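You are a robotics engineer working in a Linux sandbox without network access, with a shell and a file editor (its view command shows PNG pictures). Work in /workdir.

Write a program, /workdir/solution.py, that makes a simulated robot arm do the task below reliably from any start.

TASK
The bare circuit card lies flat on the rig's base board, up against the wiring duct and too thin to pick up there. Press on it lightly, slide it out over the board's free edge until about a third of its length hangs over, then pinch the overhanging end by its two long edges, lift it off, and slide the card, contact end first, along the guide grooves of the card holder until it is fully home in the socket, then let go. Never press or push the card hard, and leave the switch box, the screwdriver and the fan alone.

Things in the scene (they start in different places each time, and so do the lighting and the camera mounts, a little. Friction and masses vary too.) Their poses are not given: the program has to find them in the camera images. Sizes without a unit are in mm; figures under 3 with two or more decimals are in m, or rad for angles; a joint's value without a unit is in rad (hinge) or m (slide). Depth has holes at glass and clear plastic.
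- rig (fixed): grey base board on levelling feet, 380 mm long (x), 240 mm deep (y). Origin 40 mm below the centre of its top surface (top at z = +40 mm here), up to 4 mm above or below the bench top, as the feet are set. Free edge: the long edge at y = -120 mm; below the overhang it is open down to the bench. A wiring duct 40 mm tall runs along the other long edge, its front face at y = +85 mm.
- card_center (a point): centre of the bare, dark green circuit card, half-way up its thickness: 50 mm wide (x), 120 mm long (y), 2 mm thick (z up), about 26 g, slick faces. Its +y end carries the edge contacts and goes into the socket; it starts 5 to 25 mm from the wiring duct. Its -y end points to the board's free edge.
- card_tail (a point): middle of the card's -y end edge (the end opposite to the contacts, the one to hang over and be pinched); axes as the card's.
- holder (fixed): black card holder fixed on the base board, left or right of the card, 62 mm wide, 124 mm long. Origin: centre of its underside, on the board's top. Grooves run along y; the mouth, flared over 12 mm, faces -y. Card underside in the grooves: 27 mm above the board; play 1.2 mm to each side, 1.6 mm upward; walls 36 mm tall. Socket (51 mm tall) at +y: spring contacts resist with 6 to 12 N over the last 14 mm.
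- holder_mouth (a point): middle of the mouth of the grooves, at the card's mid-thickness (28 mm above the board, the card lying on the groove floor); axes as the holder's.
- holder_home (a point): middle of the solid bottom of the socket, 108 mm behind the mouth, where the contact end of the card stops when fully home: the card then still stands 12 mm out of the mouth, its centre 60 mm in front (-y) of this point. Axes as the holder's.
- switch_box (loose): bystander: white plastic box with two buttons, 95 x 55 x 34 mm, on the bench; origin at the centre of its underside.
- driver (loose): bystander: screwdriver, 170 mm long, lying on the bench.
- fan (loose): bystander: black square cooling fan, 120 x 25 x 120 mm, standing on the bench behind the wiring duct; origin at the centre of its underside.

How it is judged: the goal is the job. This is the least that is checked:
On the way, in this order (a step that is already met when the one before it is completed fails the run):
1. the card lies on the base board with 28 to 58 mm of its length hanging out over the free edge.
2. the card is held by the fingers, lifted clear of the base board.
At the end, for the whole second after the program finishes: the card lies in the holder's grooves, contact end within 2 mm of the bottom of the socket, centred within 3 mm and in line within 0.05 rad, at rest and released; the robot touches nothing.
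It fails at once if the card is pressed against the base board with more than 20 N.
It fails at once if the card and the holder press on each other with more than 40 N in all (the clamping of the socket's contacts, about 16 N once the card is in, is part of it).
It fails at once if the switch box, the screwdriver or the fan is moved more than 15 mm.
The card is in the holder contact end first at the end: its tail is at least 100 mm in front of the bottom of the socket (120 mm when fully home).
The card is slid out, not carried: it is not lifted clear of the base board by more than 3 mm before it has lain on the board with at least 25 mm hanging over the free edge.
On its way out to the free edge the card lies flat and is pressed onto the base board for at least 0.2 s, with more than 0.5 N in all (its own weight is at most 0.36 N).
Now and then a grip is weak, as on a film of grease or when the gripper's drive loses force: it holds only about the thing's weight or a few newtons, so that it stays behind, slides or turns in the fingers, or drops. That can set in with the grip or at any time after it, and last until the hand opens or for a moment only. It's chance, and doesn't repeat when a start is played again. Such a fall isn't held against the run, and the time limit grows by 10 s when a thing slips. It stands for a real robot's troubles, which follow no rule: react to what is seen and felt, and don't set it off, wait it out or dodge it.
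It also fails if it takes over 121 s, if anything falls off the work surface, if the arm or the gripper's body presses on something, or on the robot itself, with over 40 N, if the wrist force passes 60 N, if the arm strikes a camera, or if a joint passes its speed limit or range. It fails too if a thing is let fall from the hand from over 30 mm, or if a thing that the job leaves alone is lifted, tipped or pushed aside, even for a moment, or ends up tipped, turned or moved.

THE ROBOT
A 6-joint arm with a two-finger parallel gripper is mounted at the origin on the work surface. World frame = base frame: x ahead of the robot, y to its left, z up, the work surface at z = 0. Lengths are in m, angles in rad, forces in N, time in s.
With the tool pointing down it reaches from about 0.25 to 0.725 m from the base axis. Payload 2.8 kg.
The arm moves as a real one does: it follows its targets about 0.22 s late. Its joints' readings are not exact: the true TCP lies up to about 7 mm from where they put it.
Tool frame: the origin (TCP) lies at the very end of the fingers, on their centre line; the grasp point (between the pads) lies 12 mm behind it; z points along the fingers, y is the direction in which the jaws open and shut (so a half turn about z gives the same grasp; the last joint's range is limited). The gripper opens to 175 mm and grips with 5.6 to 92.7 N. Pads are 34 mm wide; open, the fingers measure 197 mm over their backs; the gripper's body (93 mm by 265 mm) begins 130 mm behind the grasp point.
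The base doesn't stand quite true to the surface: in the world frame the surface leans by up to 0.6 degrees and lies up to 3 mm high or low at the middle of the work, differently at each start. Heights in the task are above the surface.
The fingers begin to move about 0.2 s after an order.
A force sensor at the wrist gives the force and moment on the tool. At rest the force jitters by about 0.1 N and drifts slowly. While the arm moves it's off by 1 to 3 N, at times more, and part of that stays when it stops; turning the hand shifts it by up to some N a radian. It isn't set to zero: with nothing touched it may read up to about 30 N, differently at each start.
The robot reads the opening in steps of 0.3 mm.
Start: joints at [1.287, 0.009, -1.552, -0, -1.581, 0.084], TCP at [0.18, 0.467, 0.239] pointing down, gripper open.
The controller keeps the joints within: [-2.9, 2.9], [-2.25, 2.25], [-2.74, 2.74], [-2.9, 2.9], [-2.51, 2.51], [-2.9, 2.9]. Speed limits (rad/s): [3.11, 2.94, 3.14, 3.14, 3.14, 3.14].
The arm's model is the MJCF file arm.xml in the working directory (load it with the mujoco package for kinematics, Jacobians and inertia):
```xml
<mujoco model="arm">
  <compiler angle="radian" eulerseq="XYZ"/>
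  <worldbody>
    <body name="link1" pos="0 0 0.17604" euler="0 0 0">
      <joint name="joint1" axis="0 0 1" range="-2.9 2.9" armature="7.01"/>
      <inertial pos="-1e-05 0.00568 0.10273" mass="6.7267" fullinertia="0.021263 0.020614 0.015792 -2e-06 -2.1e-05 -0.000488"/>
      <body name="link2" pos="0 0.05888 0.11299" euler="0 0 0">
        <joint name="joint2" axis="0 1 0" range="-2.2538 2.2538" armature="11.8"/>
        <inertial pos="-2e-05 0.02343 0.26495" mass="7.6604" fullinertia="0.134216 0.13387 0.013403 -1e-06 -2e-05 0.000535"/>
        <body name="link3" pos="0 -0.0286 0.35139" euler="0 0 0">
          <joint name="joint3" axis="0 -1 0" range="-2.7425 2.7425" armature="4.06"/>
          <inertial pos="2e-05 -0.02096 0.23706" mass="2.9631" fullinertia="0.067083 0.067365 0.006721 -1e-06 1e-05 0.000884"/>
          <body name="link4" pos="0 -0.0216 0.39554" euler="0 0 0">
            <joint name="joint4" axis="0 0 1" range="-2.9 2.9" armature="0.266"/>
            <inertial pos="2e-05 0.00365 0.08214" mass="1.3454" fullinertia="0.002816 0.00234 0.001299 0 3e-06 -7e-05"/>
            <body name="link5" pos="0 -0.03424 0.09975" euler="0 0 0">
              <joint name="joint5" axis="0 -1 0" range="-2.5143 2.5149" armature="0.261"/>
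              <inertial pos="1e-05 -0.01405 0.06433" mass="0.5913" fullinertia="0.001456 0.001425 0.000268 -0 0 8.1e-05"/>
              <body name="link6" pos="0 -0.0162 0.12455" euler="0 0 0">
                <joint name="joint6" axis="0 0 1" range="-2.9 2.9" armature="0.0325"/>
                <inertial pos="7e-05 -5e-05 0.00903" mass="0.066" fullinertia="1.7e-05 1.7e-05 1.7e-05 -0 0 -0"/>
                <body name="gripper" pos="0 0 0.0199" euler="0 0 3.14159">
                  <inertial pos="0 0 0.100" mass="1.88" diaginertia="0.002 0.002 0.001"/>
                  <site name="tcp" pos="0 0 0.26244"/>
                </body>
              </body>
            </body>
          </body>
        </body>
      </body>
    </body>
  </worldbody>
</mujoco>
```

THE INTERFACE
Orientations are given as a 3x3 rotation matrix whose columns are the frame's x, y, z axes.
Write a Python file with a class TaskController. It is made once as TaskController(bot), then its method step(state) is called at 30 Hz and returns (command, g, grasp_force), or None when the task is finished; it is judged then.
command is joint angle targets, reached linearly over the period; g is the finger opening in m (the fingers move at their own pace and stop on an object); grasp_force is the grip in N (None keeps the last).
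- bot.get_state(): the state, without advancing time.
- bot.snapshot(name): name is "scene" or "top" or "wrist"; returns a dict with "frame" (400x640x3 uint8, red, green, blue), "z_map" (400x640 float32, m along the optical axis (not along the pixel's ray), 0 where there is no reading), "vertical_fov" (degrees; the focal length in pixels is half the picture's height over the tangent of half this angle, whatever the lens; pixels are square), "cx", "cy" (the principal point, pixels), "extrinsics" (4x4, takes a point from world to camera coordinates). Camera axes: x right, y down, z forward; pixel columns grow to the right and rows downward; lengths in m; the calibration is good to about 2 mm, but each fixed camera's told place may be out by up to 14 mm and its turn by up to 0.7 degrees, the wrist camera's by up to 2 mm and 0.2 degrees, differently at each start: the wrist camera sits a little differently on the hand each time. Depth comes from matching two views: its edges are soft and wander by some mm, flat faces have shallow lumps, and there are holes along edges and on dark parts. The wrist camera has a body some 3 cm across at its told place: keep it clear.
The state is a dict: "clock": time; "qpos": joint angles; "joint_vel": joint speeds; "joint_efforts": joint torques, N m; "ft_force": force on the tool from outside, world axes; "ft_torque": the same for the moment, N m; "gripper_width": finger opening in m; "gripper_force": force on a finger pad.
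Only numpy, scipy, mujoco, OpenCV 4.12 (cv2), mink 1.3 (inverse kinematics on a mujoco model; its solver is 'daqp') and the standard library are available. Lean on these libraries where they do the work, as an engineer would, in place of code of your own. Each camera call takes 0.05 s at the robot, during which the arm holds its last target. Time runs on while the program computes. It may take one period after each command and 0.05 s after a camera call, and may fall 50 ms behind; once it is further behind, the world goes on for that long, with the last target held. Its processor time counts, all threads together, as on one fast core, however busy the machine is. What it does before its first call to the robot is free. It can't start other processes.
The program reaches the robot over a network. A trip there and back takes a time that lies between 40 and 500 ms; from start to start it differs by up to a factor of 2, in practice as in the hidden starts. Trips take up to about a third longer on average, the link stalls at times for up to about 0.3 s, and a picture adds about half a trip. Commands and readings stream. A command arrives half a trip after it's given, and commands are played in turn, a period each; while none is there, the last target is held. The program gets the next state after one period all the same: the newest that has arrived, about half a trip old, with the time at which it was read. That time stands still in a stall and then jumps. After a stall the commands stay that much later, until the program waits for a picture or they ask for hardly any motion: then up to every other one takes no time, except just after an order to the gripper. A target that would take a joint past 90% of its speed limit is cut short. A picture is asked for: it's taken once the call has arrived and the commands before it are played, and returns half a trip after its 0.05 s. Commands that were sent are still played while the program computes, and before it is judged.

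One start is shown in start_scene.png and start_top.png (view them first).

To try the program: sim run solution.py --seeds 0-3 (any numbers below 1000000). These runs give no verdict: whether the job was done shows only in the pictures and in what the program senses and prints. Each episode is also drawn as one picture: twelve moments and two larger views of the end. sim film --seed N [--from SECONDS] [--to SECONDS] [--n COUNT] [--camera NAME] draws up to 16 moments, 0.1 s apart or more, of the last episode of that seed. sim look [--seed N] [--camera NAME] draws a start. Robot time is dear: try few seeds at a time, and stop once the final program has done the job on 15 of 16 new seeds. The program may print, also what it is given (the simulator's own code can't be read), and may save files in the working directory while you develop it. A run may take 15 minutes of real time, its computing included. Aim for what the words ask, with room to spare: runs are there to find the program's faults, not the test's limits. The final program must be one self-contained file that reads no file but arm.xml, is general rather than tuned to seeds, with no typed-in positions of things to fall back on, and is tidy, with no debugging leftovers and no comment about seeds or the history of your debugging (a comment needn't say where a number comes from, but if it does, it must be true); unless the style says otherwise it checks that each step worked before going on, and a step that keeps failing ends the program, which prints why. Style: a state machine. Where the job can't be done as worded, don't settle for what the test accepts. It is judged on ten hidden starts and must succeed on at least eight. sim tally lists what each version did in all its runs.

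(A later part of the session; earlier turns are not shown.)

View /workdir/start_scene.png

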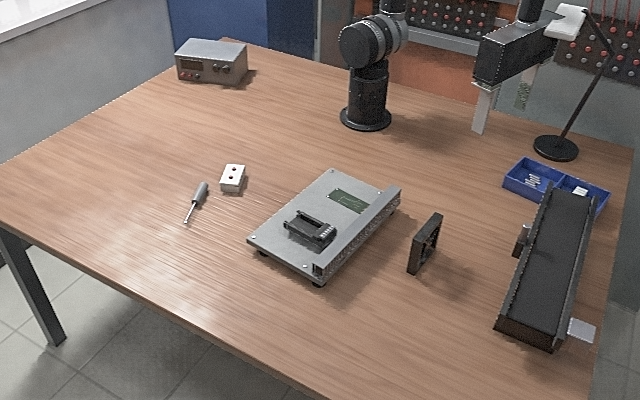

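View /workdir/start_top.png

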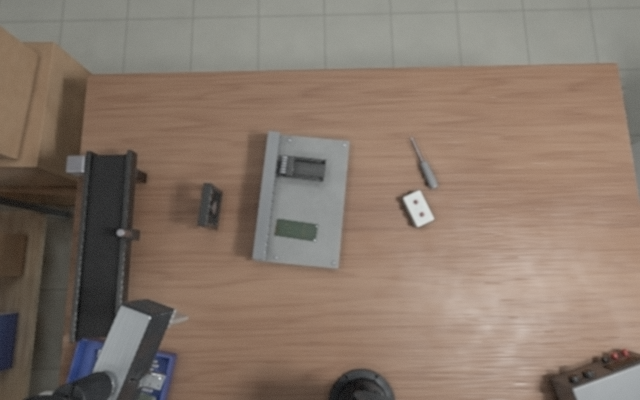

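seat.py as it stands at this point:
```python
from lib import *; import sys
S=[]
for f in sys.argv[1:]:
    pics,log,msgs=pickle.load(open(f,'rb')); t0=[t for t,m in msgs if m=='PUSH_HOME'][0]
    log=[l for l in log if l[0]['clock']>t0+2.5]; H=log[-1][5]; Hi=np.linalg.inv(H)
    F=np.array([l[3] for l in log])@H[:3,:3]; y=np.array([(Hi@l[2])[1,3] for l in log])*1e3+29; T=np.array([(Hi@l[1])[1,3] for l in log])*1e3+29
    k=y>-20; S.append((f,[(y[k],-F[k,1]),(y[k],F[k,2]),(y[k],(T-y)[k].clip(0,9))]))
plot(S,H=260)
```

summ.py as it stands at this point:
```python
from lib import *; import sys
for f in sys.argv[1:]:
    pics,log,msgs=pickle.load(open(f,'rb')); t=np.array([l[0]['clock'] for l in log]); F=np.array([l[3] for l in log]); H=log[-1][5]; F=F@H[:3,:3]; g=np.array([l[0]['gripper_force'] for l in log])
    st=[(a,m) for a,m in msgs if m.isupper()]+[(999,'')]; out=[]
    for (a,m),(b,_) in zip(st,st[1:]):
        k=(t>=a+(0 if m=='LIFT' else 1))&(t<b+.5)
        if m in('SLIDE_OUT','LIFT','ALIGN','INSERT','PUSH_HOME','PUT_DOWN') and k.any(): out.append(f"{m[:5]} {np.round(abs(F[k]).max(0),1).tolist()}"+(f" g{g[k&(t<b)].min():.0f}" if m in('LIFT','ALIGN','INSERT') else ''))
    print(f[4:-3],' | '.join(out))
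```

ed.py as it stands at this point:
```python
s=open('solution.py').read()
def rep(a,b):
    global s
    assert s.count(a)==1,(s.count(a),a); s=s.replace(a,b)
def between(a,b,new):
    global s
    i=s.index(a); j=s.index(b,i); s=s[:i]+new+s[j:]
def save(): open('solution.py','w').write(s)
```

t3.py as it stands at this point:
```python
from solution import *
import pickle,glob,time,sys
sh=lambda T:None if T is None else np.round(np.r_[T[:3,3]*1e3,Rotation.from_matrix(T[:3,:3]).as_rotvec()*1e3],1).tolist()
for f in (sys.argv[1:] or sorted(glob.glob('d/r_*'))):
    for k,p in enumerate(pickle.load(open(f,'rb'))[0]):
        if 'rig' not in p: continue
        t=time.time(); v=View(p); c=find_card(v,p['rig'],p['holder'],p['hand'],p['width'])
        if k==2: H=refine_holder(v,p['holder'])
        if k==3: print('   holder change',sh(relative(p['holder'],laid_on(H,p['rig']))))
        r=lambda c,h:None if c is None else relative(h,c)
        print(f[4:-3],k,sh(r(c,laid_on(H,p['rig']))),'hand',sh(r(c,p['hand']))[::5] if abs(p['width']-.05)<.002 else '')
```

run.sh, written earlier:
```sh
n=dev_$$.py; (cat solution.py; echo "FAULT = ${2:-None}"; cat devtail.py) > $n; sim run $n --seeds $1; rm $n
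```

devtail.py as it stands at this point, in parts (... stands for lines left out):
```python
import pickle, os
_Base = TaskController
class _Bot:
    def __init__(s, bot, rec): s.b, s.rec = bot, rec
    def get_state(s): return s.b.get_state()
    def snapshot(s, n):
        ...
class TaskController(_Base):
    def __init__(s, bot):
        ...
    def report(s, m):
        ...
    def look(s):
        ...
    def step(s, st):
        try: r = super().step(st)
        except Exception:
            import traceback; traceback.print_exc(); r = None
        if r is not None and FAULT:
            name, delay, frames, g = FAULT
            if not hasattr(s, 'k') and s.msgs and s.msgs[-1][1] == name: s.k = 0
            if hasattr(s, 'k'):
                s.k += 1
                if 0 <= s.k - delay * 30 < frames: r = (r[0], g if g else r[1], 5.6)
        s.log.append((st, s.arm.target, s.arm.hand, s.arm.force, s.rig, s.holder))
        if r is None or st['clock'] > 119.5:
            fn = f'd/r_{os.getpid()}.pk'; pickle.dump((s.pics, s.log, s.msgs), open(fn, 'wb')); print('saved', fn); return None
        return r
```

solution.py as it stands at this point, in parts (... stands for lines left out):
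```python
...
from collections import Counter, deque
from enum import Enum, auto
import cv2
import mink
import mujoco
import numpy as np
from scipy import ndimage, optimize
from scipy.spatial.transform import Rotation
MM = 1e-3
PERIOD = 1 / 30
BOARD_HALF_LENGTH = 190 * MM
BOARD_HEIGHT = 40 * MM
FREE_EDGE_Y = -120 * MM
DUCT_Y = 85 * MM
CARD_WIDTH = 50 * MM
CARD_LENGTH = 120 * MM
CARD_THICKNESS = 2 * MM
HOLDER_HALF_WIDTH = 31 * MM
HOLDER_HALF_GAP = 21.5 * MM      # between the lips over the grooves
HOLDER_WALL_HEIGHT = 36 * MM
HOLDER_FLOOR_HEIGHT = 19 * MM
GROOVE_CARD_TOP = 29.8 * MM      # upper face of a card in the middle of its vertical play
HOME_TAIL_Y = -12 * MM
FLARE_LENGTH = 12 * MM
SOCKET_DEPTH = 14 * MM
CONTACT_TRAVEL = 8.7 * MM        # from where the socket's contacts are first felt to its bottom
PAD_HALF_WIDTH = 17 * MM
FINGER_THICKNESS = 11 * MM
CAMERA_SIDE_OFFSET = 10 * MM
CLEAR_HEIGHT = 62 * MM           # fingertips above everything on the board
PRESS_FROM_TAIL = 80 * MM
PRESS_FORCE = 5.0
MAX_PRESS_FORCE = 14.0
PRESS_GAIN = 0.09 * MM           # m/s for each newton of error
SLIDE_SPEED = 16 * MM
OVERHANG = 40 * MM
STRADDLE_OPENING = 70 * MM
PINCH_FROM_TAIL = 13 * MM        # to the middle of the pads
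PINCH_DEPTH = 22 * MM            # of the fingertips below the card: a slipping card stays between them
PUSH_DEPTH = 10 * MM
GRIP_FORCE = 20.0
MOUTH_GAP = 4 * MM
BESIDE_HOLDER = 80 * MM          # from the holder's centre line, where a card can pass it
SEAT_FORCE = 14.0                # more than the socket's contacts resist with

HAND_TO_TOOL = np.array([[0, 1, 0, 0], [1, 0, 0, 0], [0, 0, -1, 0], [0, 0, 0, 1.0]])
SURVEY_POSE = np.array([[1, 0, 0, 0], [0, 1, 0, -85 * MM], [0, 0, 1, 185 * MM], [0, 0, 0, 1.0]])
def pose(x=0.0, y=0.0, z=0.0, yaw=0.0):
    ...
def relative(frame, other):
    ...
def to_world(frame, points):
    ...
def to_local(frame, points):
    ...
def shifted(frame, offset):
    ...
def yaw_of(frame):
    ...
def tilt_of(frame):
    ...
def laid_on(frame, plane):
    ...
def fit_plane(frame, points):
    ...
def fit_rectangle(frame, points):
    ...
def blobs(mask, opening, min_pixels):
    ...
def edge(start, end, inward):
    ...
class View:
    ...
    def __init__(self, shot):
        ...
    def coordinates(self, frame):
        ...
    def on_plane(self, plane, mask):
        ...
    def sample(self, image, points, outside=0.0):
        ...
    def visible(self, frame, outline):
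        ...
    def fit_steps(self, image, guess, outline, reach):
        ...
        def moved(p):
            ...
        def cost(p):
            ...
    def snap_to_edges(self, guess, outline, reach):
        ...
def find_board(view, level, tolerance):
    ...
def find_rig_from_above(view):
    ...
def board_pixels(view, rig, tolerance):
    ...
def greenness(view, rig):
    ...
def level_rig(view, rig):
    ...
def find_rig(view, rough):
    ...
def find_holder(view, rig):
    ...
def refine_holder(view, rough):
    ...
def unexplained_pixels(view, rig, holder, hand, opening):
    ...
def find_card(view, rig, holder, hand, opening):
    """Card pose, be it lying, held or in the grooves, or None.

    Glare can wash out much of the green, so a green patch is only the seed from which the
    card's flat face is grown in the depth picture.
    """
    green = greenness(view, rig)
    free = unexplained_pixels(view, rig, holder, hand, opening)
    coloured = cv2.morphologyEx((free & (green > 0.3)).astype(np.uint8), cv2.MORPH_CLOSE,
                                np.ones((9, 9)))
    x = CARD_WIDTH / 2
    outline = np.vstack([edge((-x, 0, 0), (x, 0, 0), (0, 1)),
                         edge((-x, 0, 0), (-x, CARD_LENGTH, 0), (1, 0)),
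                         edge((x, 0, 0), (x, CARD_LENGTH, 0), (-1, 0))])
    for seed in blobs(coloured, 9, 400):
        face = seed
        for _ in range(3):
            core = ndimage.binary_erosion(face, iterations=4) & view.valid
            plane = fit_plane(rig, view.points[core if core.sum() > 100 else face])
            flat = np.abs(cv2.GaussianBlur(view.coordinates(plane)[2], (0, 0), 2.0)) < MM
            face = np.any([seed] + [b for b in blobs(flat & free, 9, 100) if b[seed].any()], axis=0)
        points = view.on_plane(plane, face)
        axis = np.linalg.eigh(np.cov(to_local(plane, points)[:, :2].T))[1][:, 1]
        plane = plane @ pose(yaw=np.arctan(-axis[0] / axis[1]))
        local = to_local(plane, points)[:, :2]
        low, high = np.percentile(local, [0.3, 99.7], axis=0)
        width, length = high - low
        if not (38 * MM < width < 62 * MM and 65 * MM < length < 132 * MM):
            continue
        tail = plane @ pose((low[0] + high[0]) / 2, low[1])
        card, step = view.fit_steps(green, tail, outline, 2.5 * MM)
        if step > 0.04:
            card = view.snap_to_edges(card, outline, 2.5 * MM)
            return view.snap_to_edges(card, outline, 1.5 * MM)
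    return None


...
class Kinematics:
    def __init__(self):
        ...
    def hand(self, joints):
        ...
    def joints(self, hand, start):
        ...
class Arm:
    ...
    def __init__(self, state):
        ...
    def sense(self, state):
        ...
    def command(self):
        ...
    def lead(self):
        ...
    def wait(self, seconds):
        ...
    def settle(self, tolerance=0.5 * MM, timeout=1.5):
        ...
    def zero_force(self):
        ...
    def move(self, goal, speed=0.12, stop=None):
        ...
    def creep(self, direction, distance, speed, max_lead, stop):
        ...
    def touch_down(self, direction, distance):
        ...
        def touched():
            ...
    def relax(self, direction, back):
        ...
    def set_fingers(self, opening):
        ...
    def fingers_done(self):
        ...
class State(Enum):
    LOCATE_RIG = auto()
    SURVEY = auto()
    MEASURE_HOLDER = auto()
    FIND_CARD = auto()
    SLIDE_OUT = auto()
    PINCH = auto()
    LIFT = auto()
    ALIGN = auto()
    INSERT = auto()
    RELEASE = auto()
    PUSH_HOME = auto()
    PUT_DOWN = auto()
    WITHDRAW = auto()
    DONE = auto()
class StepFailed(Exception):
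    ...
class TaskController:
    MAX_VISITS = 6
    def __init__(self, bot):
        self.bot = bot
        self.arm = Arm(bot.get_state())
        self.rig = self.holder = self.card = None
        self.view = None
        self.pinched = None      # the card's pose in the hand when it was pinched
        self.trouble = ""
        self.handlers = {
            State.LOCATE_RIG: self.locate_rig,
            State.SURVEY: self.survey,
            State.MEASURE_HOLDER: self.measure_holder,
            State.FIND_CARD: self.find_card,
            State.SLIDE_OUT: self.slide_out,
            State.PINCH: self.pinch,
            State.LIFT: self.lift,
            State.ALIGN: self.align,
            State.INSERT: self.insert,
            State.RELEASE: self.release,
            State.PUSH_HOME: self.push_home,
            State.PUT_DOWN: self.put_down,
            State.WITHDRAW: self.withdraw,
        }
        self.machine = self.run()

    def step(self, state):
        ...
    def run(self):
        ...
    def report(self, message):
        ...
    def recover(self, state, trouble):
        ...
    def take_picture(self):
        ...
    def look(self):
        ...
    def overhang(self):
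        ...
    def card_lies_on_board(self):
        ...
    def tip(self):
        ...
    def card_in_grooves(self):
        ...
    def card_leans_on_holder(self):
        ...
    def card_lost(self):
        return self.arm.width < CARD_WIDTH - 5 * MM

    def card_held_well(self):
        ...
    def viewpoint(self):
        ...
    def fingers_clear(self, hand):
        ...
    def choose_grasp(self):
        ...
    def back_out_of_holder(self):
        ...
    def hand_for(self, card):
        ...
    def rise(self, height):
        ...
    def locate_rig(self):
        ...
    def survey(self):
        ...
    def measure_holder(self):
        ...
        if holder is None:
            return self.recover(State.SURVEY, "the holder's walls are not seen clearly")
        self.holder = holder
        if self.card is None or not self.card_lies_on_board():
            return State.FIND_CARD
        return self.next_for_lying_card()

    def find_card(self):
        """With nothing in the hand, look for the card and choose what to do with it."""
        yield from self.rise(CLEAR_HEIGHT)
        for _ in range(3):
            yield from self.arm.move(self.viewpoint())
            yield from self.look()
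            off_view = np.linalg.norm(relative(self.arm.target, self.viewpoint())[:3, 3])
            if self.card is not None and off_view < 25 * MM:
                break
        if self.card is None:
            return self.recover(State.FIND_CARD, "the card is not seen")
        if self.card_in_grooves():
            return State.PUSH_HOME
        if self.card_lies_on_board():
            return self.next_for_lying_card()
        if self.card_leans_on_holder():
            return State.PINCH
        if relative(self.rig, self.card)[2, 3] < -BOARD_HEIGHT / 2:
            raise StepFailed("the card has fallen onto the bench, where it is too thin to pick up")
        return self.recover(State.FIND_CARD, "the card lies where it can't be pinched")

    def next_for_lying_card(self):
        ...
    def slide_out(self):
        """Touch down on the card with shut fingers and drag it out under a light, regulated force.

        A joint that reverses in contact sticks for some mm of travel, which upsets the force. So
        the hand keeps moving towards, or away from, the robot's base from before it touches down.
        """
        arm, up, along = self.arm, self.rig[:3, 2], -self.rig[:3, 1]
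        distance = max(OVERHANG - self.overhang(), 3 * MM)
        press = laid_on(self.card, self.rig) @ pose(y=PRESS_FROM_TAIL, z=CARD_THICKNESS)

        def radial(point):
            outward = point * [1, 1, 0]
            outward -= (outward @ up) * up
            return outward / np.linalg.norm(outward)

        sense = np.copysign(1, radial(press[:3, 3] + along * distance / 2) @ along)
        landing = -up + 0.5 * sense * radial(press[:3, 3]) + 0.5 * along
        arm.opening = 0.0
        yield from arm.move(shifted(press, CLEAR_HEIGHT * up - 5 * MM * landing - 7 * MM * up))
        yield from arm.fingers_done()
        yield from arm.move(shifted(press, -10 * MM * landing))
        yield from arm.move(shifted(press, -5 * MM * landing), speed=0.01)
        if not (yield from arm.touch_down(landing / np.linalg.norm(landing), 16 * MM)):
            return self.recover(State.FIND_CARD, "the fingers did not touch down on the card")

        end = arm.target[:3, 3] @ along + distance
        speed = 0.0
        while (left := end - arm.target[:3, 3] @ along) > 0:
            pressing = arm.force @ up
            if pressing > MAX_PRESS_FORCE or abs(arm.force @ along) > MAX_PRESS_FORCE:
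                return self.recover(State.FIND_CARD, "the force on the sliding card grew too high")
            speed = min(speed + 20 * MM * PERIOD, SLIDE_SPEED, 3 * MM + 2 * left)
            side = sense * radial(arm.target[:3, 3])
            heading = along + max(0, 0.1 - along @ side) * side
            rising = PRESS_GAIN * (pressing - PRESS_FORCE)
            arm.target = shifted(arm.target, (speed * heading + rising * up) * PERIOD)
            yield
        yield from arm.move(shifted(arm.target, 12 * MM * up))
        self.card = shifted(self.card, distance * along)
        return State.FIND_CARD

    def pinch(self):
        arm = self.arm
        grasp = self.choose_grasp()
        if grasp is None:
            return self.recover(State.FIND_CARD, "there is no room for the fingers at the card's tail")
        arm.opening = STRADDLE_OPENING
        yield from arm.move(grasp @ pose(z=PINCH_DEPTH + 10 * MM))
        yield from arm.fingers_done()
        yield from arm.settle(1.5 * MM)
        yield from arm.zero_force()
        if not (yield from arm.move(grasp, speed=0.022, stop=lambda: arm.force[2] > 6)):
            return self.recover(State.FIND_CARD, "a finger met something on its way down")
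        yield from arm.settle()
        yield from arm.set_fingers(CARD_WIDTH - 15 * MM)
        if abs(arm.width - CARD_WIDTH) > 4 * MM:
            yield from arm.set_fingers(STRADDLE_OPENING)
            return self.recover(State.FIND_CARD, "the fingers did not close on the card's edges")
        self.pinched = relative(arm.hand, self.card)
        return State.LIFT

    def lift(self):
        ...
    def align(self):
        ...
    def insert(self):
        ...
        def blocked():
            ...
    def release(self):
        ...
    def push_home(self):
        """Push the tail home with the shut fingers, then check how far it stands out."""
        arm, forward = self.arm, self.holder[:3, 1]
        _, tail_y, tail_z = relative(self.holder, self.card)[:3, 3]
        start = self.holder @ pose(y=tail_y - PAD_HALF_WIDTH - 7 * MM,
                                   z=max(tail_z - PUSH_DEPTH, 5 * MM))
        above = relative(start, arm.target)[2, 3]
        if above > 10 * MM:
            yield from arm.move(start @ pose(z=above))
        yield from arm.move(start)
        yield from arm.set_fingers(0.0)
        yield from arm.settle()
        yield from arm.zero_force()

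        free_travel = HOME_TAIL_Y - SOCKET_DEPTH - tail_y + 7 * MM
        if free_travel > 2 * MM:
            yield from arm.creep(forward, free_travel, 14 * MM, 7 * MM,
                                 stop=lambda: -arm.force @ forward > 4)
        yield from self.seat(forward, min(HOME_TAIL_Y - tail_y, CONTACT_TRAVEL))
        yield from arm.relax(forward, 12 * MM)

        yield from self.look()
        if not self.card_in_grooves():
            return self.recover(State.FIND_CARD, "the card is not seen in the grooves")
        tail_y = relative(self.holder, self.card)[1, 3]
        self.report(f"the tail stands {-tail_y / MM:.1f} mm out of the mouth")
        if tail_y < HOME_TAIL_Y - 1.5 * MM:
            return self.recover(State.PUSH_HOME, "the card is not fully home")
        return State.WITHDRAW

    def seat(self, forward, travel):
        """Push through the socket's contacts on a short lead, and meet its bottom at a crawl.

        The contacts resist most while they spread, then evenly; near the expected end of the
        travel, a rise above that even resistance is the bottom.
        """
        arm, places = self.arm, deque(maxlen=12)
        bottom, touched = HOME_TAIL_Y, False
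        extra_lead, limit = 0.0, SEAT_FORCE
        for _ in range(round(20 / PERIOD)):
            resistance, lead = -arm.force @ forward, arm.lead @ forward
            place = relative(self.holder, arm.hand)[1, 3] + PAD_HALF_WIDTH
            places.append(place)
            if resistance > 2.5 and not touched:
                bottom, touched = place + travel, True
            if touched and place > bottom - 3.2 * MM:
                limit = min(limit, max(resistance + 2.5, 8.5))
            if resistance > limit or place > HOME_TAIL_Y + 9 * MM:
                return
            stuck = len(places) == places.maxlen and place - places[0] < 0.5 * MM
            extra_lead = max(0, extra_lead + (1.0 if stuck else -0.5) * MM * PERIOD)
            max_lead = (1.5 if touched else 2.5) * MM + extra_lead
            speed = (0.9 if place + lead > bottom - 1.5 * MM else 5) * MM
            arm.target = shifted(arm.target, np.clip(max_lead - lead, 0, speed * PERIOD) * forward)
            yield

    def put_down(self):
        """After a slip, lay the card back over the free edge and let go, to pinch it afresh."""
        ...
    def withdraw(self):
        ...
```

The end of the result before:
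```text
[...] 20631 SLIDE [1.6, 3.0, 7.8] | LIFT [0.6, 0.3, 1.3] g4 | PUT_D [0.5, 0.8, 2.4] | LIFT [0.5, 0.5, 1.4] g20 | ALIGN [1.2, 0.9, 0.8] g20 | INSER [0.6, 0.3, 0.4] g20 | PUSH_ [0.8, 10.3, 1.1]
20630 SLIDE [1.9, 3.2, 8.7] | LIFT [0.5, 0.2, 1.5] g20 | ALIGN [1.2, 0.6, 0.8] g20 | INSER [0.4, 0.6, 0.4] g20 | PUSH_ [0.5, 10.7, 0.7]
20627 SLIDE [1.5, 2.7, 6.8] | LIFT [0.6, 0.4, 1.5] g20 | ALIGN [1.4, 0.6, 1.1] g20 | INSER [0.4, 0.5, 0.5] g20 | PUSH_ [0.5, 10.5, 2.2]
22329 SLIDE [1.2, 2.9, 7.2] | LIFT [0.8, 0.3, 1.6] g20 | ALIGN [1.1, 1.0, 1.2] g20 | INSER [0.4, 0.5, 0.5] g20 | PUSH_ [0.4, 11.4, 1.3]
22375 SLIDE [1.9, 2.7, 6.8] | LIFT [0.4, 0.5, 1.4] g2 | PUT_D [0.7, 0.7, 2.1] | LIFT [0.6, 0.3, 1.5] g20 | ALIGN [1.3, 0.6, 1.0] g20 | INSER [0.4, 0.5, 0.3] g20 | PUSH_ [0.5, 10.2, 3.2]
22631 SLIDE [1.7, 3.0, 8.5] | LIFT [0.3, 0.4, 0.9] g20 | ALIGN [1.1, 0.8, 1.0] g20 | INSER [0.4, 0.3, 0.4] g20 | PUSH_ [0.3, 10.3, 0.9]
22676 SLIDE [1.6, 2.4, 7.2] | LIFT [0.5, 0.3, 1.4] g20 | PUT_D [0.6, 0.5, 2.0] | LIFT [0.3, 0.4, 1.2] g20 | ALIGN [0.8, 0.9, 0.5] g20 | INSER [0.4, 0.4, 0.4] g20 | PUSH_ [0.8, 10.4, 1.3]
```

```bash
cd /workdir; python seat.py d/r_22676.pk d/r_20627.pk d/r_22375.pk d/r_20630.pk; sed -i 's/if 0 <= s.k - delay \* 30 < frames: r = /if r[1] > .06 and s.k > delay*30: s.k = 1e9\n                if 0 <= s.k - delay * 30 < frames: r = /' devtail.py; (sh run.sh 30 "('INSERT',0.1,600,0.04996)"; sh run.sh 31 "('INSERT',0.1,5,0.05002)") > o.txt;  grep -v "pic [23] \|LOCATE\|SURVEY\|MEASURE" o.txt; python summ.py $(grep saved o.txt | awk '{print $2}')
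```

View /workdir/m.png

```text
seed 30: ran (83.84 s, 1.26 s of it while the program computed)
  peaks (forces smoothed over 0.04 s; joint_speed as a share of its limit): {'wrist_N': 10.3, 'joint_speed': 0.37}
  printed:
       6.7 s  the card's overhang is -77 mm
       6.7 s  SLIDE_OUT
      21.1 s  FIND_CARD
      24.1 s  the card's overhang is 41 mm
      24.1 s  PINCH
      28.5 s  LIFT
          pic 4 in holder [-159.9, -108.3, 30.8, -1.7, 0.4, -57.6] in hand [-0.1, -13.5, 21.9, -0.1, -0.3, 2.0] w 48.5
      30.4 s  ALIGN
          pic 5 in holder [-0.3, -123.8, 29.8, 0.4, -0.1, -3.3] in hand [-0.4, -13.2, 22.1, -0.7, -0.2, -1.2] w 48.5
      33.8 s  INSERT
          pic 6 in holder [-0.3, -115.5, 34.5, -272.5, -13.2, -1.1] in hand [-0.3, -30.7, 26.8, -273.2, -13.5, 1.0] w 49.9
      38.8 s  the card did not enter the grooves
      38.8 s  PUT_DOWN
      42.9 s  FIND_CARD
          pic 7 in holder [-80.1, -110.5, 2.4, -1.5, 2.2, -7.3] in hand [0.0, 4.4, -59.7, -1.3, 2.3, 1.0] w 70.1
      45.4 s  the card's overhang is 43 mm
      45.4 s  PINCH
      49.9 s  LIFT
          pic 8 in holder [-80.6, -111.7, 30.2, -1.8, 1.0, -9.6] in hand [-0.4, -14.2, 22.0, -0.9, 1.0, -2.2] w 48.5
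      51.8 s  ALIGN
          pic 9 in holder [0.1, -124.0, 29.9, 1.3, -1.4, 0.4] in hand [-0.3, -14.0, 22.1, -0.4, -0.4, -1.6] w 48.5
      54.4 s  INSERT
          pic 10 in holder [-0.4, -94.6, 29.8, 0.7, 0.8, -7.4] in hand [-0.8, -10.7, 22.0, -0.0, 1.7, -9.6] w 48.5
      63.3 s  RELEASE
          pic 11 in holder [0.2, -36.7, 29.1, -0.0, 0.9, -10.4] in hand [-0.0, 24.6, 21.4, 0.4, 1.3, -13.0] w 70.1
      65.8 s  PUSH_HOME
          pic 12 in holder [0.8, -11.1, 29.1, -0.8, 0.5, 11.5] in hand [1.1, 27.1, 10.0, -0.2, -0.6, 11.5] w 0.3
      81.1 s  the tail stands 11.1 mm out of the mouth
      81.1 s  WITHDRAW
      82.2 s  done
    saved d/r_28880.pk
seed 30 drawn, picture: /workdir/pics/film_27_30.png
1 run
seed 31: ran (41.24 s, 0.75 s of it while the program computed)
  peaks (forces smoothed over 0.04 s; joint_speed as a share of its limit): {'wrist_N': 7.31, 'joint_speed': 0.35}
  printed:
       6.2 s  the card's overhang is -65 mm
       6.2 s  SLIDE_OUT
      23.3 s  FIND_CARD
      25.9 s  the card's overhang is 39 mm
      25.9 s  PINCH
      30.1 s  LIFT
          pic 4 in holder [162.8, -108.7, 27.1, -3.2, 1.1, -60.4] in hand [2.1, -11.9, 21.5, -1.7, 0.5, 25.2] w 49.6
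      31.7 s  ALIGN
          pic 5 in holder [0.1, -124.0, 30.4, 0.0, -1.2, 1.9] in hand [2.2, -11.9, 21.6, -2.6, -0.3, 27.1] w 49.6
      34.8 s  INSERT
          pic 6 in holder [-2.7, -171.9, -41.9, 385.9, -5.7, -34.9] in hand [0.4, -56.2, -50.6, 382.6, 0.2, -10.3] w 34.9
      36.8 s  the card did not enter the grooves
      36.8 s  PUT_DOWN
      37.5 s  FIND_CARD
          pic 7 in holder [-3.6, -167.3, -40.1, 388.1, -14.9, -51.6] in hand [0.5, -20.1, -101.8, 386.4, -5.0, -3.1] w 70.1
      39.7 s  giving up: the card has fallen onto the bench, where it is too thin to pick up
    saved d/r_30028.pk
seed 31 drawn, picture: /workdir/pics/film_28_31.png
1 run
28880 SLIDE [1.9, 3.3, 8.6] | LIFT [0.5, 0.8, 1.0] g20 | ALIGN [1.1, 0.7, 0.6] g20 | INSER [0.3, 1.3, 0.6] g0 | PUT_D [0.9, 0.7, 0.6] | LIFT [0.6, 0.6, 1.2] g20 | ALIGN [1.1, 0.5, 0.7] g20 | INSER [0.5, 0.7, 0.4] g20 | PUSH_ [0.7, 10.3, 0.4]
30028 SLIDE [0.9, 2.6, 6.9] | LIFT [0.6, 0.3, 1.6] g20 | ALIGN [1.1, 0.5, 0.9] g20 | INSER [0.4, 0.5, 0.3] g0 | PUT_D [0.2, 0.2, 0.6]
```

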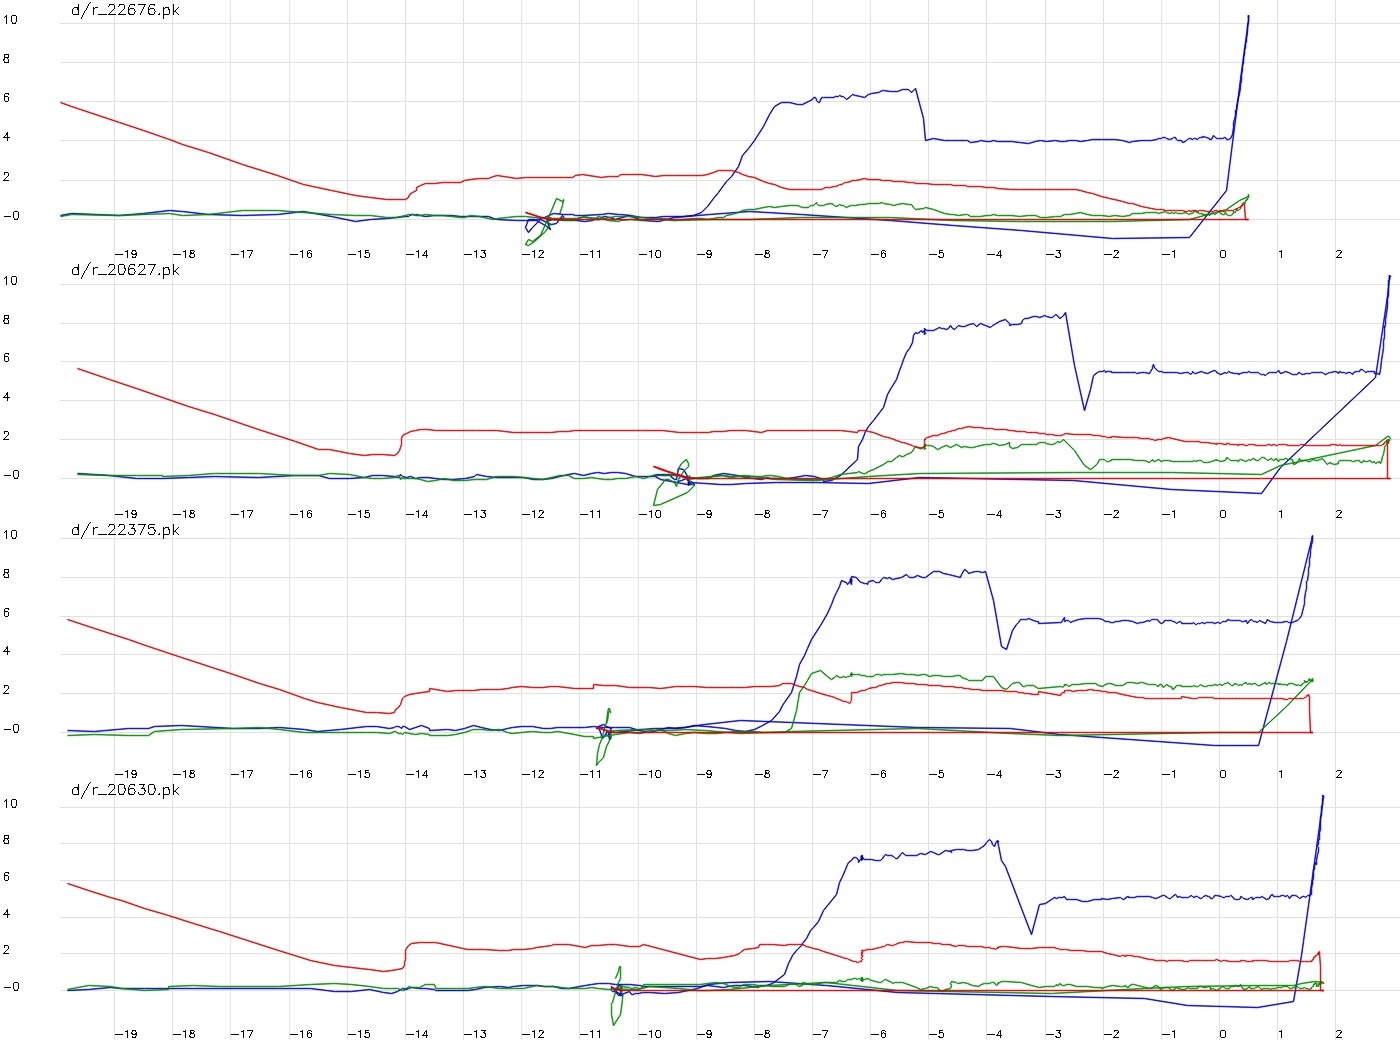

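```bash
cd /workdir; python - <<'E'
from ed import *
rep("the card has fallen onto the bench, where it is too thin to pick up","the card has fallen off the board and can't be pinched on the bench")
rep("self.arm.width < CARD_WIDTH - 5 * MM","self.arm.width < CARD_WIDTH - 7 * MM")
rep("abs(arm.width - CARD_WIDTH) > 4 * MM","abs(arm.width - CARD_WIDTH) > 6 * MM")
rep("State.FIND_CARD: self.find_card,","State.FIND_CARD: self.seek_card,")
rep("    def find_card(self):","    def seek_card(self):")
rep("        yield from self.seat(forward, min(HOME_TAIL_Y - tail_y, CONTACT_TRAVEL))\n","        bottomed = yield from self.seat(forward, min(HOME_TAIL_Y - tail_y, CONTACT_TRAVEL))\n")
rep("        if tail_y < HOME_TAIL_Y - 1.5 * MM:","        if not bottomed or tail_y < HOME_TAIL_Y - 1.5 * MM:")
rep("""                return
            stuck""","""                return resistance > limit
            stuck""")
rep("""speed * PERIOD) * forward)
            yield

""","""speed * PERIOD) * forward)
            yield
        return False

""")
rep("travel, a rise above that even resistance is the bottom.","travel, a rise above that even resistance is the bottom. Returns whether a stop was felt.")
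rep('''    coloured = cv2.morphologyEx((free & (green > 0.3)).astype(np.uint8), cv2.MORPH_CLOSE,
                                np.ones((9, 9)))
''','''    seeds = []
    for level in (0.3, 0.15):
        coloured = (free & (green > level)).astype(np.uint8)
        seeds += blobs(cv2.morphologyEx(coloured, cv2.MORPH_CLOSE, np.ones((9, 9))), 9, 400)
''')
rep("for seed in blobs(coloured, 9, 400):","for seed in seeds:")
rep("PINCH_DEPTH = 22 * MM            # of the fingertips below the card: a slipping card stays between them","PINCH_DEPTH = 22 * MM            # of the fingertips below the card's upper face")
rep("""        yield from arm.move(shifted(press, CLEAR_HEIGHT * up - 5 * MM * landing - 7 * MM * up))
""","""        yield from arm.move(press @ pose(z=CLEAR_HEIGHT))
""")
rep("""        self.rig = self.holder = self.card = None
        self.view = None
""","""        self.rig = self.holder = self.card = None
        self.view = None         # the latest wrist picture
""")
save()
E
sed -n '1,/^class State/p' solution.py; awk 'length>100{print FILENAME": "FNR": "length}' solution.py; for c in $(grep -o '^[A-Z_]* =' solution.py | tr -d ' ='); do [ $(grep -c "\b$c\b" solution.py) -lt 2 ] && echo unused $c; done; OMP_NUM_THREADS=1 python t3.py d/r_22676.pk d/r_9005.pk
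```

```text
"""Slide a circuit card off the rig's base board, pinch it and plug it into its holder.

Poses are 4x4 matrices in the world frame, lengths are in m. The frames used:
  rig     centre of the board's top surface, y towards the duct
  holder  on the board's top surface under the middle of the mouth, y along the grooves
  card    middle of the tail edge of its upper face, y towards the contacts
  hand    at the TCP, turned like the others: x across the jaws, y towards the wrist camera, z up
"""
from collections import Counter, deque
from enum import Enum, auto

import cv2
import mink
import mujoco
import numpy as np
from scipy import ndimage, optimize
from scipy.spatial.transform import Rotation

MM = 1e-3
PERIOD = 1 / 30

BOARD_HALF_LENGTH = 190 * MM
BOARD_HEIGHT = 40 * MM
FREE_EDGE_Y = -120 * MM
DUCT_Y = 85 * MM
CARD_WIDTH = 50 * MM
CARD_LENGTH = 120 * MM
CARD_THICKNESS = 2 * MM
HOLDER_HALF_WIDTH = 31 * MM
HOLDER_HALF_GAP = 21.5 * MM      # between the lips over the grooves
HOLDER_WALL_HEIGHT = 36 * MM
HOLDER_FLOOR_HEIGHT = 19 * MM
GROOVE_CARD_TOP = 29.8 * MM      # upper face of a card in the middle of its vertical play
HOME_TAIL_Y = -12 * MM
FLARE_LENGTH = 12 * MM
SOCKET_DEPTH = 14 * MM
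CONTACT_TRAVEL = 8.7 * MM        # from where the socket's contacts are first felt to its bottom
PAD_HALF_WIDTH = 17 * MM
FINGER_THICKNESS = 11 * MM
CAMERA_SIDE_OFFSET = 10 * MM

CLEAR_HEIGHT = 62 * MM           # fingertips above everything on the board
PRESS_FROM_TAIL = 80 * MM
PRESS_FORCE = 5.0
MAX_PRESS_FORCE = 14.0
PRESS_GAIN = 0.09 * MM           # m/s for each newton of error
SLIDE_SPEED = 16 * MM
OVERHANG = 40 * MM
STRADDLE_OPENING = 70 * MM
PINCH_FROM_TAIL = 13 * MM        # to the middle of the pads
PINCH_DEPTH = 22 * MM            # of the fingertips below the card's upper face
PUSH_DEPTH = 10 * MM
GRIP_FORCE = 20.0
MOUTH_GAP = 4 * MM
BESIDE_HOLDER = 80 * MM          # from the holder's centre line, where a card can pass it
SEAT_FORCE = 14.0                # more than the socket's contacts resist with

HAND_TO_TOOL = np.array([[0, 1, 0, 0], [1, 0, 0, 0], [0, 0, -1, 0], [0, 0, 0, 1.0]])
SURVEY_POSE = np.array([[1, 0, 0, 0], [0, 1, 0, -85 * MM], [0, 0, 1, 185 * MM], [0, 0, 0, 1.0]])


# ---------------------------------------------------------------- geometry

def pose(x=0.0, y=0.0, z=0.0, yaw=0.0):
    c, s = np.cos(yaw), np.sin(yaw)
    return np.array([[c, -s, 0, x], [s, c, 0, y], [0, 0, 1, z], [0, 0, 0, 1.0]])


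def relative(frame, other):
    return np.linalg.inv(frame) @ other


def to_world(frame, points):
    return np.asarray(points) @ frame[:3, :3].T + frame[:3, 3]


def to_local(frame, points):
    return (np.asarray(points) - frame[:3, 3]) @ frame[:3, :3]


def shifted(frame, offset):
    """The frame moved by an offset given in world axes."""
    return pose(*offset) @ frame


def yaw_of(frame):
    return np.arctan2(-frame[0, 1], frame[1, 1])


def tilt_of(frame):
    return np.arccos(np.clip(frame[2, 2], -1, 1))


def laid_on(frame, plane):
    """The frame dropped onto the xy plane of another, keeping its place and heading."""
    local = relative(plane, frame)
    return plane @ pose(local[0, 3], local[1, 3], 0, yaw_of(local))


def fit_plane(frame, points):
    """The frame, raised and tilted to lie in the plane that most of the points share."""
    local = to_local(frame, points[::max(1, len(points) // 6000)])
    design = np.c_[local[:, :2], np.ones(len(local))]
    inliers = np.ones(len(local), bool)
    for _ in range(8):
        a, b, c = np.linalg.lstsq(design[inliers], local[inliers, 2], rcond=None)[0]
        residual = np.abs(local[:, 2] - design @ [a, b, c])
        inliers = residual < 3.5 * np.median(residual[inliers])
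    plane = pose(z=c)
    plane[:3, :3] = Rotation.align_vectors([[-a, -b, 1]], [[0, 0, 1]])[0].as_matrix()
    return frame @ plane


def fit_rectangle(frame, points):
    """Smallest rectangle round the points: its centre pose, turned least from the frame, and size."""
    (x, y), size, angle = cv2.minAreaRect(to_local(frame, points)[:, :2].astype(np.float32))
    quarters = round(angle / 90)
    size = size[::-1] if quarters % 2 else size
    return frame @ pose(x, y, 0, np.radians(angle - 90 * quarters)), np.array(size)


def blobs(mask, opening, min_pixels):
    """The mask's connected parts, largest first."""
    mask = cv2.morphologyEx(mask.astype(np.uint8), cv2.MORPH_OPEN, np.ones((opening, opening)))
    _, labels, stats, _ = cv2.connectedComponentsWithStats(mask)
    areas = stats[1:, cv2.CC_STAT_AREA]
    return [labels == i + 1 for i in np.argsort(-areas) if areas[i] >= min_pixels]


def edge(start, end, inward):
    """Sample points along a straight edge, each with the direction to the edge's high side."""
    count = int(np.linalg.norm(np.subtract(end, start)) / MM) + 1
    return np.c_[np.linspace(start, end, count), np.tile([*inward, 0], (count, 1))]


# -------------------------------------------------------------- perception

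class View:
    """One colour and depth picture, with its pixels as world points."""

    def __init__(self, shot):
        self.colour = shot["frame"].astype(np.float32)
        depth = shot["z_map"]
        self.valid = depth > 0
        rows, columns = depth.shape
        self.focal = rows / 2 / np.tan(np.radians(shot["vertical_fov"]) / 2)
        self.centre = np.array([shot["cx"], shot["cy"]])
        self.camera = np.linalg.inv(shot["extrinsics"])
        v, u = np.mgrid[:rows, :columns]
        rays = np.dstack([(np.dstack([u, v]) - self.centre) / self.focal, np.ones_like(depth)])
        self.rays = rays @ self.camera[:3, :3].T
        nearest = ndimage.distance_transform_edt(~self.valid, return_distances=False,
                                                 return_indices=True)
        self.points = self.camera[:3, 3] + self.rays * depth[tuple(nearest)][..., None]

    def coordinates(self, frame):
        """Maps of x, y and z in a frame."""
        return np.moveaxis(to_local(frame, self.points), -1, 0)

    def on_plane(self, plane, mask):
        """Where the rays of the masked pixels meet a plane."""
        eye, rays = self.camera[:3, 3], self.rays[mask]
        reach = (plane[:3, 3] - eye) @ plane[:3, 2] / (rays @ plane[:3, 2])
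        return eye + rays * reach[:, None]

    def sample(self, image, points, outside=0.0):
        local = to_local(self.camera, points)
        u, v = (local[:, :2] / local[:, 2:] * self.focal + self.centre).T
        return ndimage.map_coordinates(image, [v, u], order=1, cval=outside)

    def visible(self, frame, outline):
        """The part of an outline that is in the picture with nothing higher beside it."""
        heights = self.coordinates(frame)[2]
        points, across = outline[:, :3], outline[:, 3:] * 4 * MM
        beside = [self.sample(heights, to_world(frame, points + side * across), np.inf)
                  for side in (-1, 1)]
        return outline[np.maximum(*beside) < points[:, 2] + 3 * MM]

    def fit_steps(self, image, guess, outline, reach):
        """Shift and turn a frame until its outline lies on the soft steps of an image.
        Returns the frame and the mean step across the outline."""
        seen = self.visible(guess, outline)
        if len(seen) == 0:
            return guess, 0.0
        points, inward = seen[:, :3], seen[:, 3:] * reach
        pivot = pose(*points.mean(axis=0))

        def moved(p):
            return guess @ pivot @ pose(p[0] * MM, p[1] * MM, 0, p[2] * 0.02) @ np.linalg.inv(pivot)

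        def cost(p):
            frame = moved(p)
            steps = (self.sample(image, to_world(frame, points + inward))
                     - self.sample(image, to_world(frame, points - inward)))
            return -steps.sum() / len(outline) + 2e-4 * p @ p

        best = optimize.minimize(cost, np.zeros(3), method="Nelder-Mead", options={
            "initial_simplex": np.vstack([np.zeros(3), np.eye(3)]), "xatol": 0.02, "fatol": 1e-4})
        return moved(best.x), -best.fun

    def snap_to_edges(self, guess, outline, reach):
        """Shift and turn a frame onto the sharpest changes of brightness near its outline."""
        seen = self.visible(guess, outline)
        if len(seen) < 30:
            return guess
        points, inward = seen[:, :3], seen[:, 3:]
        offsets = np.arange(-reach, reach + 0.05 * MM, 0.1 * MM)
        brightness = np.log(cv2.GaussianBlur(self.colour.mean(axis=2), (0, 0), 0.7) + 20)
        profiles = np.array([self.sample(brightness, to_world(guess, points + offset * inward))
                             for offset in offsets])
        slopes = ndimage.gaussian_filter(profiles, (3, 1.5), order=(1, 0), mode="nearest")
        found = offsets[np.abs(slopes).argmax(axis=0)] / MM
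        design = np.c_[inward[:, :2], np.cross(points, inward)[:, 2] / CARD_LENGTH]
        fit = optimize.least_squares(lambda p: np.r_[design @ p - found, 0.2 * p], np.zeros(3),
                                     loss="soft_l1", f_scale=0.3)
        return guess @ pose(fit.x[0] * MM, fit.x[1] * MM, 0, fit.x[2] * MM / CARD_LENGTH)


def find_board(view, level, tolerance):
    """Rig pose from the board-sized patch at the height of a level frame, or None."""
    height = view.coordinates(level)[2]
    for patch in blobs(view.valid & (np.abs(height) < tolerance), 3, 2000):
        plane = fit_plane(level, view.points[patch])
        centre, size = fit_rectangle(plane, view.points[patch])
        if size[0] < size[1]:
            centre, size = centre @ pose(yaw=np.pi / 2), size[::-1]
        if abs(size[0] - 2 * BOARD_HALF_LENGTH) > 30 * MM or not 170 * MM < size[1] < 265 * MM:
            continue
        x, y, z = view.coordinates(centre)
        raised = (np.abs(x) < size[0] / 2) & (np.abs(y) < 150 * MM) & (np.abs(z - 40 * MM) < 12 * MM)
        if not raised.any():
            continue
        if np.median(y[raised]) < 0:
            centre = centre @ pose(yaw=np.pi)
        return centre @ pose(y=-size[1] / 2 - FREE_EDGE_Y)
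    return None


def find_rig_from_above(view):
    """Rough rig pose from the fixed top camera, or None."""
    x, y, z = view.coordinates(pose())
    bench = view.valid & (x > 0.2) & (np.hypot(x, y) < 0.8) & (np.abs(z) < 35 * MM)
    level = fit_plane(pose(), view.points[bench]) @ pose(z=BOARD_HEIGHT)
    return find_board(view, level, 12 * MM)


def board_pixels(view, rig, tolerance):
    x, y, z = view.coordinates(rig)
    return (view.valid & (np.abs(x) < BOARD_HALF_LENGTH - 8 * MM) & (np.abs(z) < tolerance)
            & (y > FREE_EDGE_Y + 8 * MM) & (y < DUCT_Y - 12 * MM))


def greenness(view, rig):
    """0 on the board, about 1 on the card, whatever the colour of the light."""
    white = np.median(view.colour[board_pixels(view, rig, 6 * MM)], axis=0)
    red, green, blue = cv2.split(cv2.GaussianBlur(view.colour, (0, 0), 1.0) / white)
    return np.clip((green - 0.65 * red - 0.35 * blue) / (green + 0.1) / 0.1, 0, 1)


def level_rig(view, rig):
    """The rig pose with the height and tilt that the board has in this picture."""
    bare = board_pixels(view, rig, 6 * MM) & (greenness(view, rig) < 0.4)
    return fit_plane(rig, view.points[bare])


def find_rig(view, rough):
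    """Rig pose from a wrist picture of the whole board, or None."""
    under = board_pixels(view, rough, 28 * MM)
    if under.sum() < 5000:
        return None
    rig = find_board(view, fit_plane(rough, view.points[under]), 5 * MM)
    if rig is None:
        return None
    rig = level_rig(view, rig)
    x, y = BOARD_HALF_LENGTH, FREE_EDGE_Y
    outline = np.vstack([edge((-x, y, 0), (x, y, 0), (0, 1)),
                         edge((-x, y, 0), (-x, 0, 0), (1, 0)),
                         edge((x, y, 0), (x, 0, 0), (-1, 0))])
    rig, step = view.fit_steps(view.coordinates(rig)[2] / BOARD_HEIGHT, rig, outline, 4 * MM)
    return rig if step > 0.3 else None


def find_holder(view, rig):
    """Rough holder pose: the raised thing of the holder's width on the board, or None."""
    x, y, z = view.coordinates(rig)
    raised = ((np.abs(x) < BOARD_HALF_LENGTH) & (y > FREE_EDGE_Y) & (y < DUCT_Y - 15 * MM)
              & (z > 14 * MM) & (z < 60 * MM))
    for patch in blobs(raised, 5, 1000):
        centre, (width, length) = fit_rectangle(rig, view.points[patch])
        if abs(width - 2 * HOLDER_HALF_WIDTH) < 15 * MM and length > 70 * MM:
            return centre @ pose(y=-length / 2)
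    return None


def refine_holder(view, rough):
    """Holder pose from a close wrist picture taken over its centre line, or None."""
    outline = [edge((-18 * MM, 0, HOLDER_FLOOR_HEIGHT), (18 * MM, 0, HOLDER_FLOOR_HEIGHT), (0, 1))]
    for side in (-1, 1):
        for x, inward in ((HOLDER_HALF_WIDTH, -side), (HOLDER_HALF_GAP, side)):
            outline.append(edge((side * x, 14 * MM, HOLDER_WALL_HEIGHT),
                                (side * x, 80 * MM, HOLDER_WALL_HEIGHT), (inward, 0)))
    outline = np.vstack(outline)
    relief = view.coordinates(rough)[2] / HOLDER_WALL_HEIGHT
    holder, _ = view.fit_steps(relief, rough, outline, 4 * MM)
    holder, step = view.fit_steps(relief, holder, outline, 2.5 * MM)
    if step < 0.3:
        return None
    outer = np.abs(outline[:, 0]) > HOLDER_HALF_GAP + MM
    return view.snap_to_edges(holder, outline[outer], 1.8 * MM)


def unexplained_pixels(view, rig, holder, hand, opening):
    """Pixels near the board's level that show neither board, duct, holder nor fingers."""
    x, y, z = view.coordinates(rig)
    smooth = cv2.GaussianBlur(z, (0, 0), 2.0)
    known = (z > 48 * MM) | (z < -BOARD_HEIGHT - 12 * MM) | (y > DUCT_Y - 3 * MM)
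    known |= (np.abs(smooth) < CARD_THICKNESS / 2) & (y > FREE_EDGE_Y + 3 * MM)
    x, y, z = view.coordinates(holder)
    known |= ((np.abs(x) < HOLDER_HALF_WIDTH + 3 * MM) & (y > 0)
              & (np.abs(z - GROOVE_CARD_TOP + MM) > 5 * MM))
    x, y, z = view.coordinates(hand)
    known |= ((np.abs(y) < PAD_HALF_WIDTH + 5 * MM) & (z > -5 * MM)
              & (np.abs(np.abs(x) - (opening + FINGER_THICKNESS) / 2) < FINGER_THICKNESS))
    return ~known


def find_card(view, rig, holder, hand, opening):
    """Card pose, be it lying, held or in the grooves, or None.

    Glare can wash out much of the green, so a green patch is only the seed from which the
    card's flat face is grown in the depth picture.
    """
    green = greenness(view, rig)
    free = unexplained_pixels(view, rig, holder, hand, opening)
    seeds = []
    for level in (0.3, 0.15):
        coloured = (free & (green > level)).astype(np.uint8)
        seeds += blobs(cv2.morphologyEx(coloured, cv2.MORPH_CLOSE, np.ones((9, 9))), 9, 400)
    x = CARD_WIDTH / 2
    outline = np.vstack([edge((-x, 0, 0), (x, 0, 0), (0, 1)),
                         edge((-x, 0, 0), (-x, CARD_LENGTH, 0), (1, 0)),
                         edge((x, 0, 0), (x, CARD_LENGTH, 0), (-1, 0))])
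    for seed in seeds:
        face = seed
        for _ in range(3):
            core = ndimage.binary_erosion(face, iterations=4) & view.valid
            plane = fit_plane(rig, view.points[core if core.sum() > 100 else face])
            flat = np.abs(cv2.GaussianBlur(view.coordinates(plane)[2], (0, 0), 2.0)) < MM
            face = np.any([seed] + [b for b in blobs(flat & free, 9, 100) if b[seed].any()], axis=0)
        points = view.on_plane(plane, face)
        axis = np.linalg.eigh(np.cov(to_local(plane, points)[:, :2].T))[1][:, 1]
        plane = plane @ pose(yaw=np.arctan(-axis[0] / axis[1]))
        local = to_local(plane, points)[:, :2]
        low, high = np.percentile(local, [0.3, 99.7], axis=0)
        width, length = high - low
        if not (38 * MM < width < 62 * MM and 65 * MM < length < 132 * MM):
            continue
        tail = plane @ pose((low[0] + high[0]) / 2, low[1])
        card, step = view.fit_steps(green, tail, outline, 2.5 * MM)
        if step > 0.04:
            card = view.snap_to_edges(card, outline, 2.5 * MM)
            return view.snap_to_edges(card, outline, 1.5 * MM)
    return None


# ----------------------------------------------------------------- the arm

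class Kinematics:
    def __init__(self):
        model = mujoco.MjModel.from_xml_path("arm.xml")
        self.measured = mink.Configuration(model)
        self.commanded = mink.Configuration(model)
        self.task = mink.FrameTask("tcp", "site", position_cost=1.0, orientation_cost=0.3)
        self.limits = [mink.ConfigurationLimit(model)]

    def hand(self, joints):
        self.measured.update(joints)
        return self.measured.get_transform_frame_to_world("tcp", "site").as_matrix() @ HAND_TO_TOOL

    def joints(self, hand, start):
        self.commanded.update(start)
        self.task.set_target(mink.SE3.from_matrix(hand @ HAND_TO_TOOL))
        for _ in range(3):
            velocity = mink.solve_ik(self.commanded, [self.task], PERIOD, "daqp",
                                     damping=1e-6, limits=self.limits)
            self.commanded.integrate_inplace(velocity, PERIOD)
        return self.commanded.q


class Arm:
    """Motions of the hand. Each is a generator that yields once per control period."""

    def __init__(self, state):
        self.kinematics = Kinematics()
        self.joints = np.array(state["qpos"])
        self.target = self.kinematics.hand(self.joints)
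        self.opening = state["gripper_width"]
        self.forces = deque(maxlen=8)
        self.force_zero = np.array(state["ft_force"])
        self.sense(state)

    def sense(self, state):
        self.clock = state["clock"]
        self.hand = self.kinematics.hand(state["qpos"])
        self.width = state["gripper_width"]
        self.forces.append(np.array(state["ft_force"]))
        self.force = np.mean(list(self.forces)[-2:], axis=0) - self.force_zero

    def command(self):
        self.joints = self.kinematics.joints(self.target, self.joints)
        return self.joints, self.opening, GRIP_FORCE

    @property
    def lead(self):
        """How far the target is ahead of the hand. In contact the servo acts as a spring on it."""
        return self.target[:3, 3] - self.hand[:3, 3]

    def wait(self, seconds):
        for _ in range(round(seconds / PERIOD)):
            yield

    def settle(self, tolerance=0.5 * MM, timeout=1.5):
        for _ in range(round(timeout / PERIOD)):
            yield
            if np.linalg.norm(self.lead) < tolerance:
                return

    def zero_force(self):
        yield from self.wait(self.forces.maxlen * PERIOD)
        self.force_zero = np.mean(self.forces, axis=0)
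        yield

    def move(self, goal, speed=0.12, stop=None):
        """Smooth straight move at a mean speed. Returns False if the stop condition ended it."""
        start = self.target
        travel = goal[:3, 3] - start[:3, 3]
        turn = Rotation.from_matrix(goal[:3, :3] @ start[:3, :3].T).as_rotvec()
        distance = np.linalg.norm(travel)
        duration = max(distance / speed, 2.8 * np.sqrt(distance), np.linalg.norm(turn) / 0.5, 0.3)
        for t in np.linspace(0, 1, round(duration / PERIOD) + 1)[1:]:
            share = t ** 3 * (10 - 15 * t + 6 * t * t)
            self.target = pose(*(start[:3, 3] + share * travel))
            self.target[:3, :3] = Rotation.from_rotvec(share * turn).as_matrix() @ start[:3, :3]
            yield
            if stop and stop():
                return False
        return True

    def creep(self, direction, distance, speed, max_lead, stop):
        """Straight move that never lets the target run more than max_lead ahead of the hand,
        which bounds the force on an obstacle however late the readings are.
        Returns False if the stop condition ended it or the hand got stuck."""
        goal = self.target[:3, 3] @ direction + distance
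        for _ in range(round((3 * distance / speed + 3) / PERIOD)):
            left = goal - self.target[:3, 3] @ direction
            step = np.clip(min(left, max_lead - self.lead @ direction), 0, speed * PERIOD)
            self.target = shifted(self.target, step * direction)
            yield
            if stop():
                return False
            if goal - self.hand[:3, 3] @ direction < 1.5 * MM:
                return True
        return False

    def touch_down(self, direction, distance):
        """Creep downwards until something is felt. Returns whether anything was."""
        def touched():
            return self.force[2] > 1.5

        yield from self.settle()
        yield from self.zero_force()
        yield from self.creep(direction, distance, 2.2 * MM, 1.2 * MM, touched)
        return touched()

    def relax(self, direction, back):
        """Take back the lead that pushes in a direction, and retreat by a distance."""
        yield from self.move(shifted(self.target, -(self.lead @ direction + back) * direction))

    def set_fingers(self, opening):
        self.opening = opening
        yield from self.fingers_done()

    def fingers_done(self):
        """Wait until the fingers have reached their opening, or have moved and come to a stop."""
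        first, widths = self.width, deque(maxlen=12)
        for _ in range(round(3.0 / PERIOD)):
            widths.append(self.width)
            stopped = (len(widths) == widths.maxlen and np.ptp(widths) < 0.5 * MM
                       and abs(self.width - first) > 2 * MM)
            if stopped or abs(self.width - self.opening) < 1.5 * MM:
                return
            yield


# ---------------------------------------------------------------- the task

class State(Enum):
solution.py: 115: 102
solution.py: 230: 101
solution.py: 632: 101
solution.py: 779: 103
22676 2 [148.6, 8.8, 2.1, -0.6, 4.8, 7.5] hand 
   holder change [-0.0, -0.0, -2.0, -1.9, 0.2, 0.0]
22676 3 [152.8, -106.4, 2.0, 1.1, -0.8, 3.8] hand 
22676 4 [153.5, -105.1, 29.8, -68.9, 25.3, -3.9] hand [0.7, -7.9]
22676 5 [155.0, -107.8, 2.0, 0.7, -1.5, 40.3] hand 
22676 6 [155.9, -106.8, 29.4, -0.1, 0.5, 54.3] hand [1.0, 13.8]
22676 7 [0.3, -124.1, 30.1, 2.1, -2.2, 1.7] hand [1.2, 15.6]
22676 8 [0.3, -98.0, 30.3, 1.2, -0.9, 5.0] hand [1.2, 18.9]
22676 9 [0.6, -36.0, 29.0, 0.1, -0.7, 7.4] hand 
22676 10 [0.5, -13.0, 29.0, -0.1, -0.0, 8.6] hand 
9005 2 [-160.7, 16.9, 1.9, -0.4, -4.3, -51.6] hand 
   holder change [-0.1, -0.0, -0.0, -0.0, 0.0, -4.2]
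9005 3 [-160.0, 16.3, 2.0, -0.3, -5.2, -50.1] hand 
9005 4 [-163.9, -96.7, 1.9, 1.0, 1.9, -47.7] hand 
9005 5 [-163.5, -96.3, 29.7, -0.9, 2.2, -43.0] hand [0.6, 8.3]
9005 6 [0.6, -126.4, 31.1, 1.0, -0.9, 2.4] hand [0.6, 8.4]
9005 7 [0.5, -126.5, 29.6, 1.8, 0.6, 3.0] hand [0.7, 9.0]
9005 8 [0.4, -100.2, 29.7, 0.2, 1.4, -1.6] hand [0.5, 4.8]
9005 9 [0.6, -37.8, 29.1, 1.1, 2.2, -4.8] hand 
9005 10 [0.9, -12.5, 29.1, 0.6, 2.3, -3.2] hand
```

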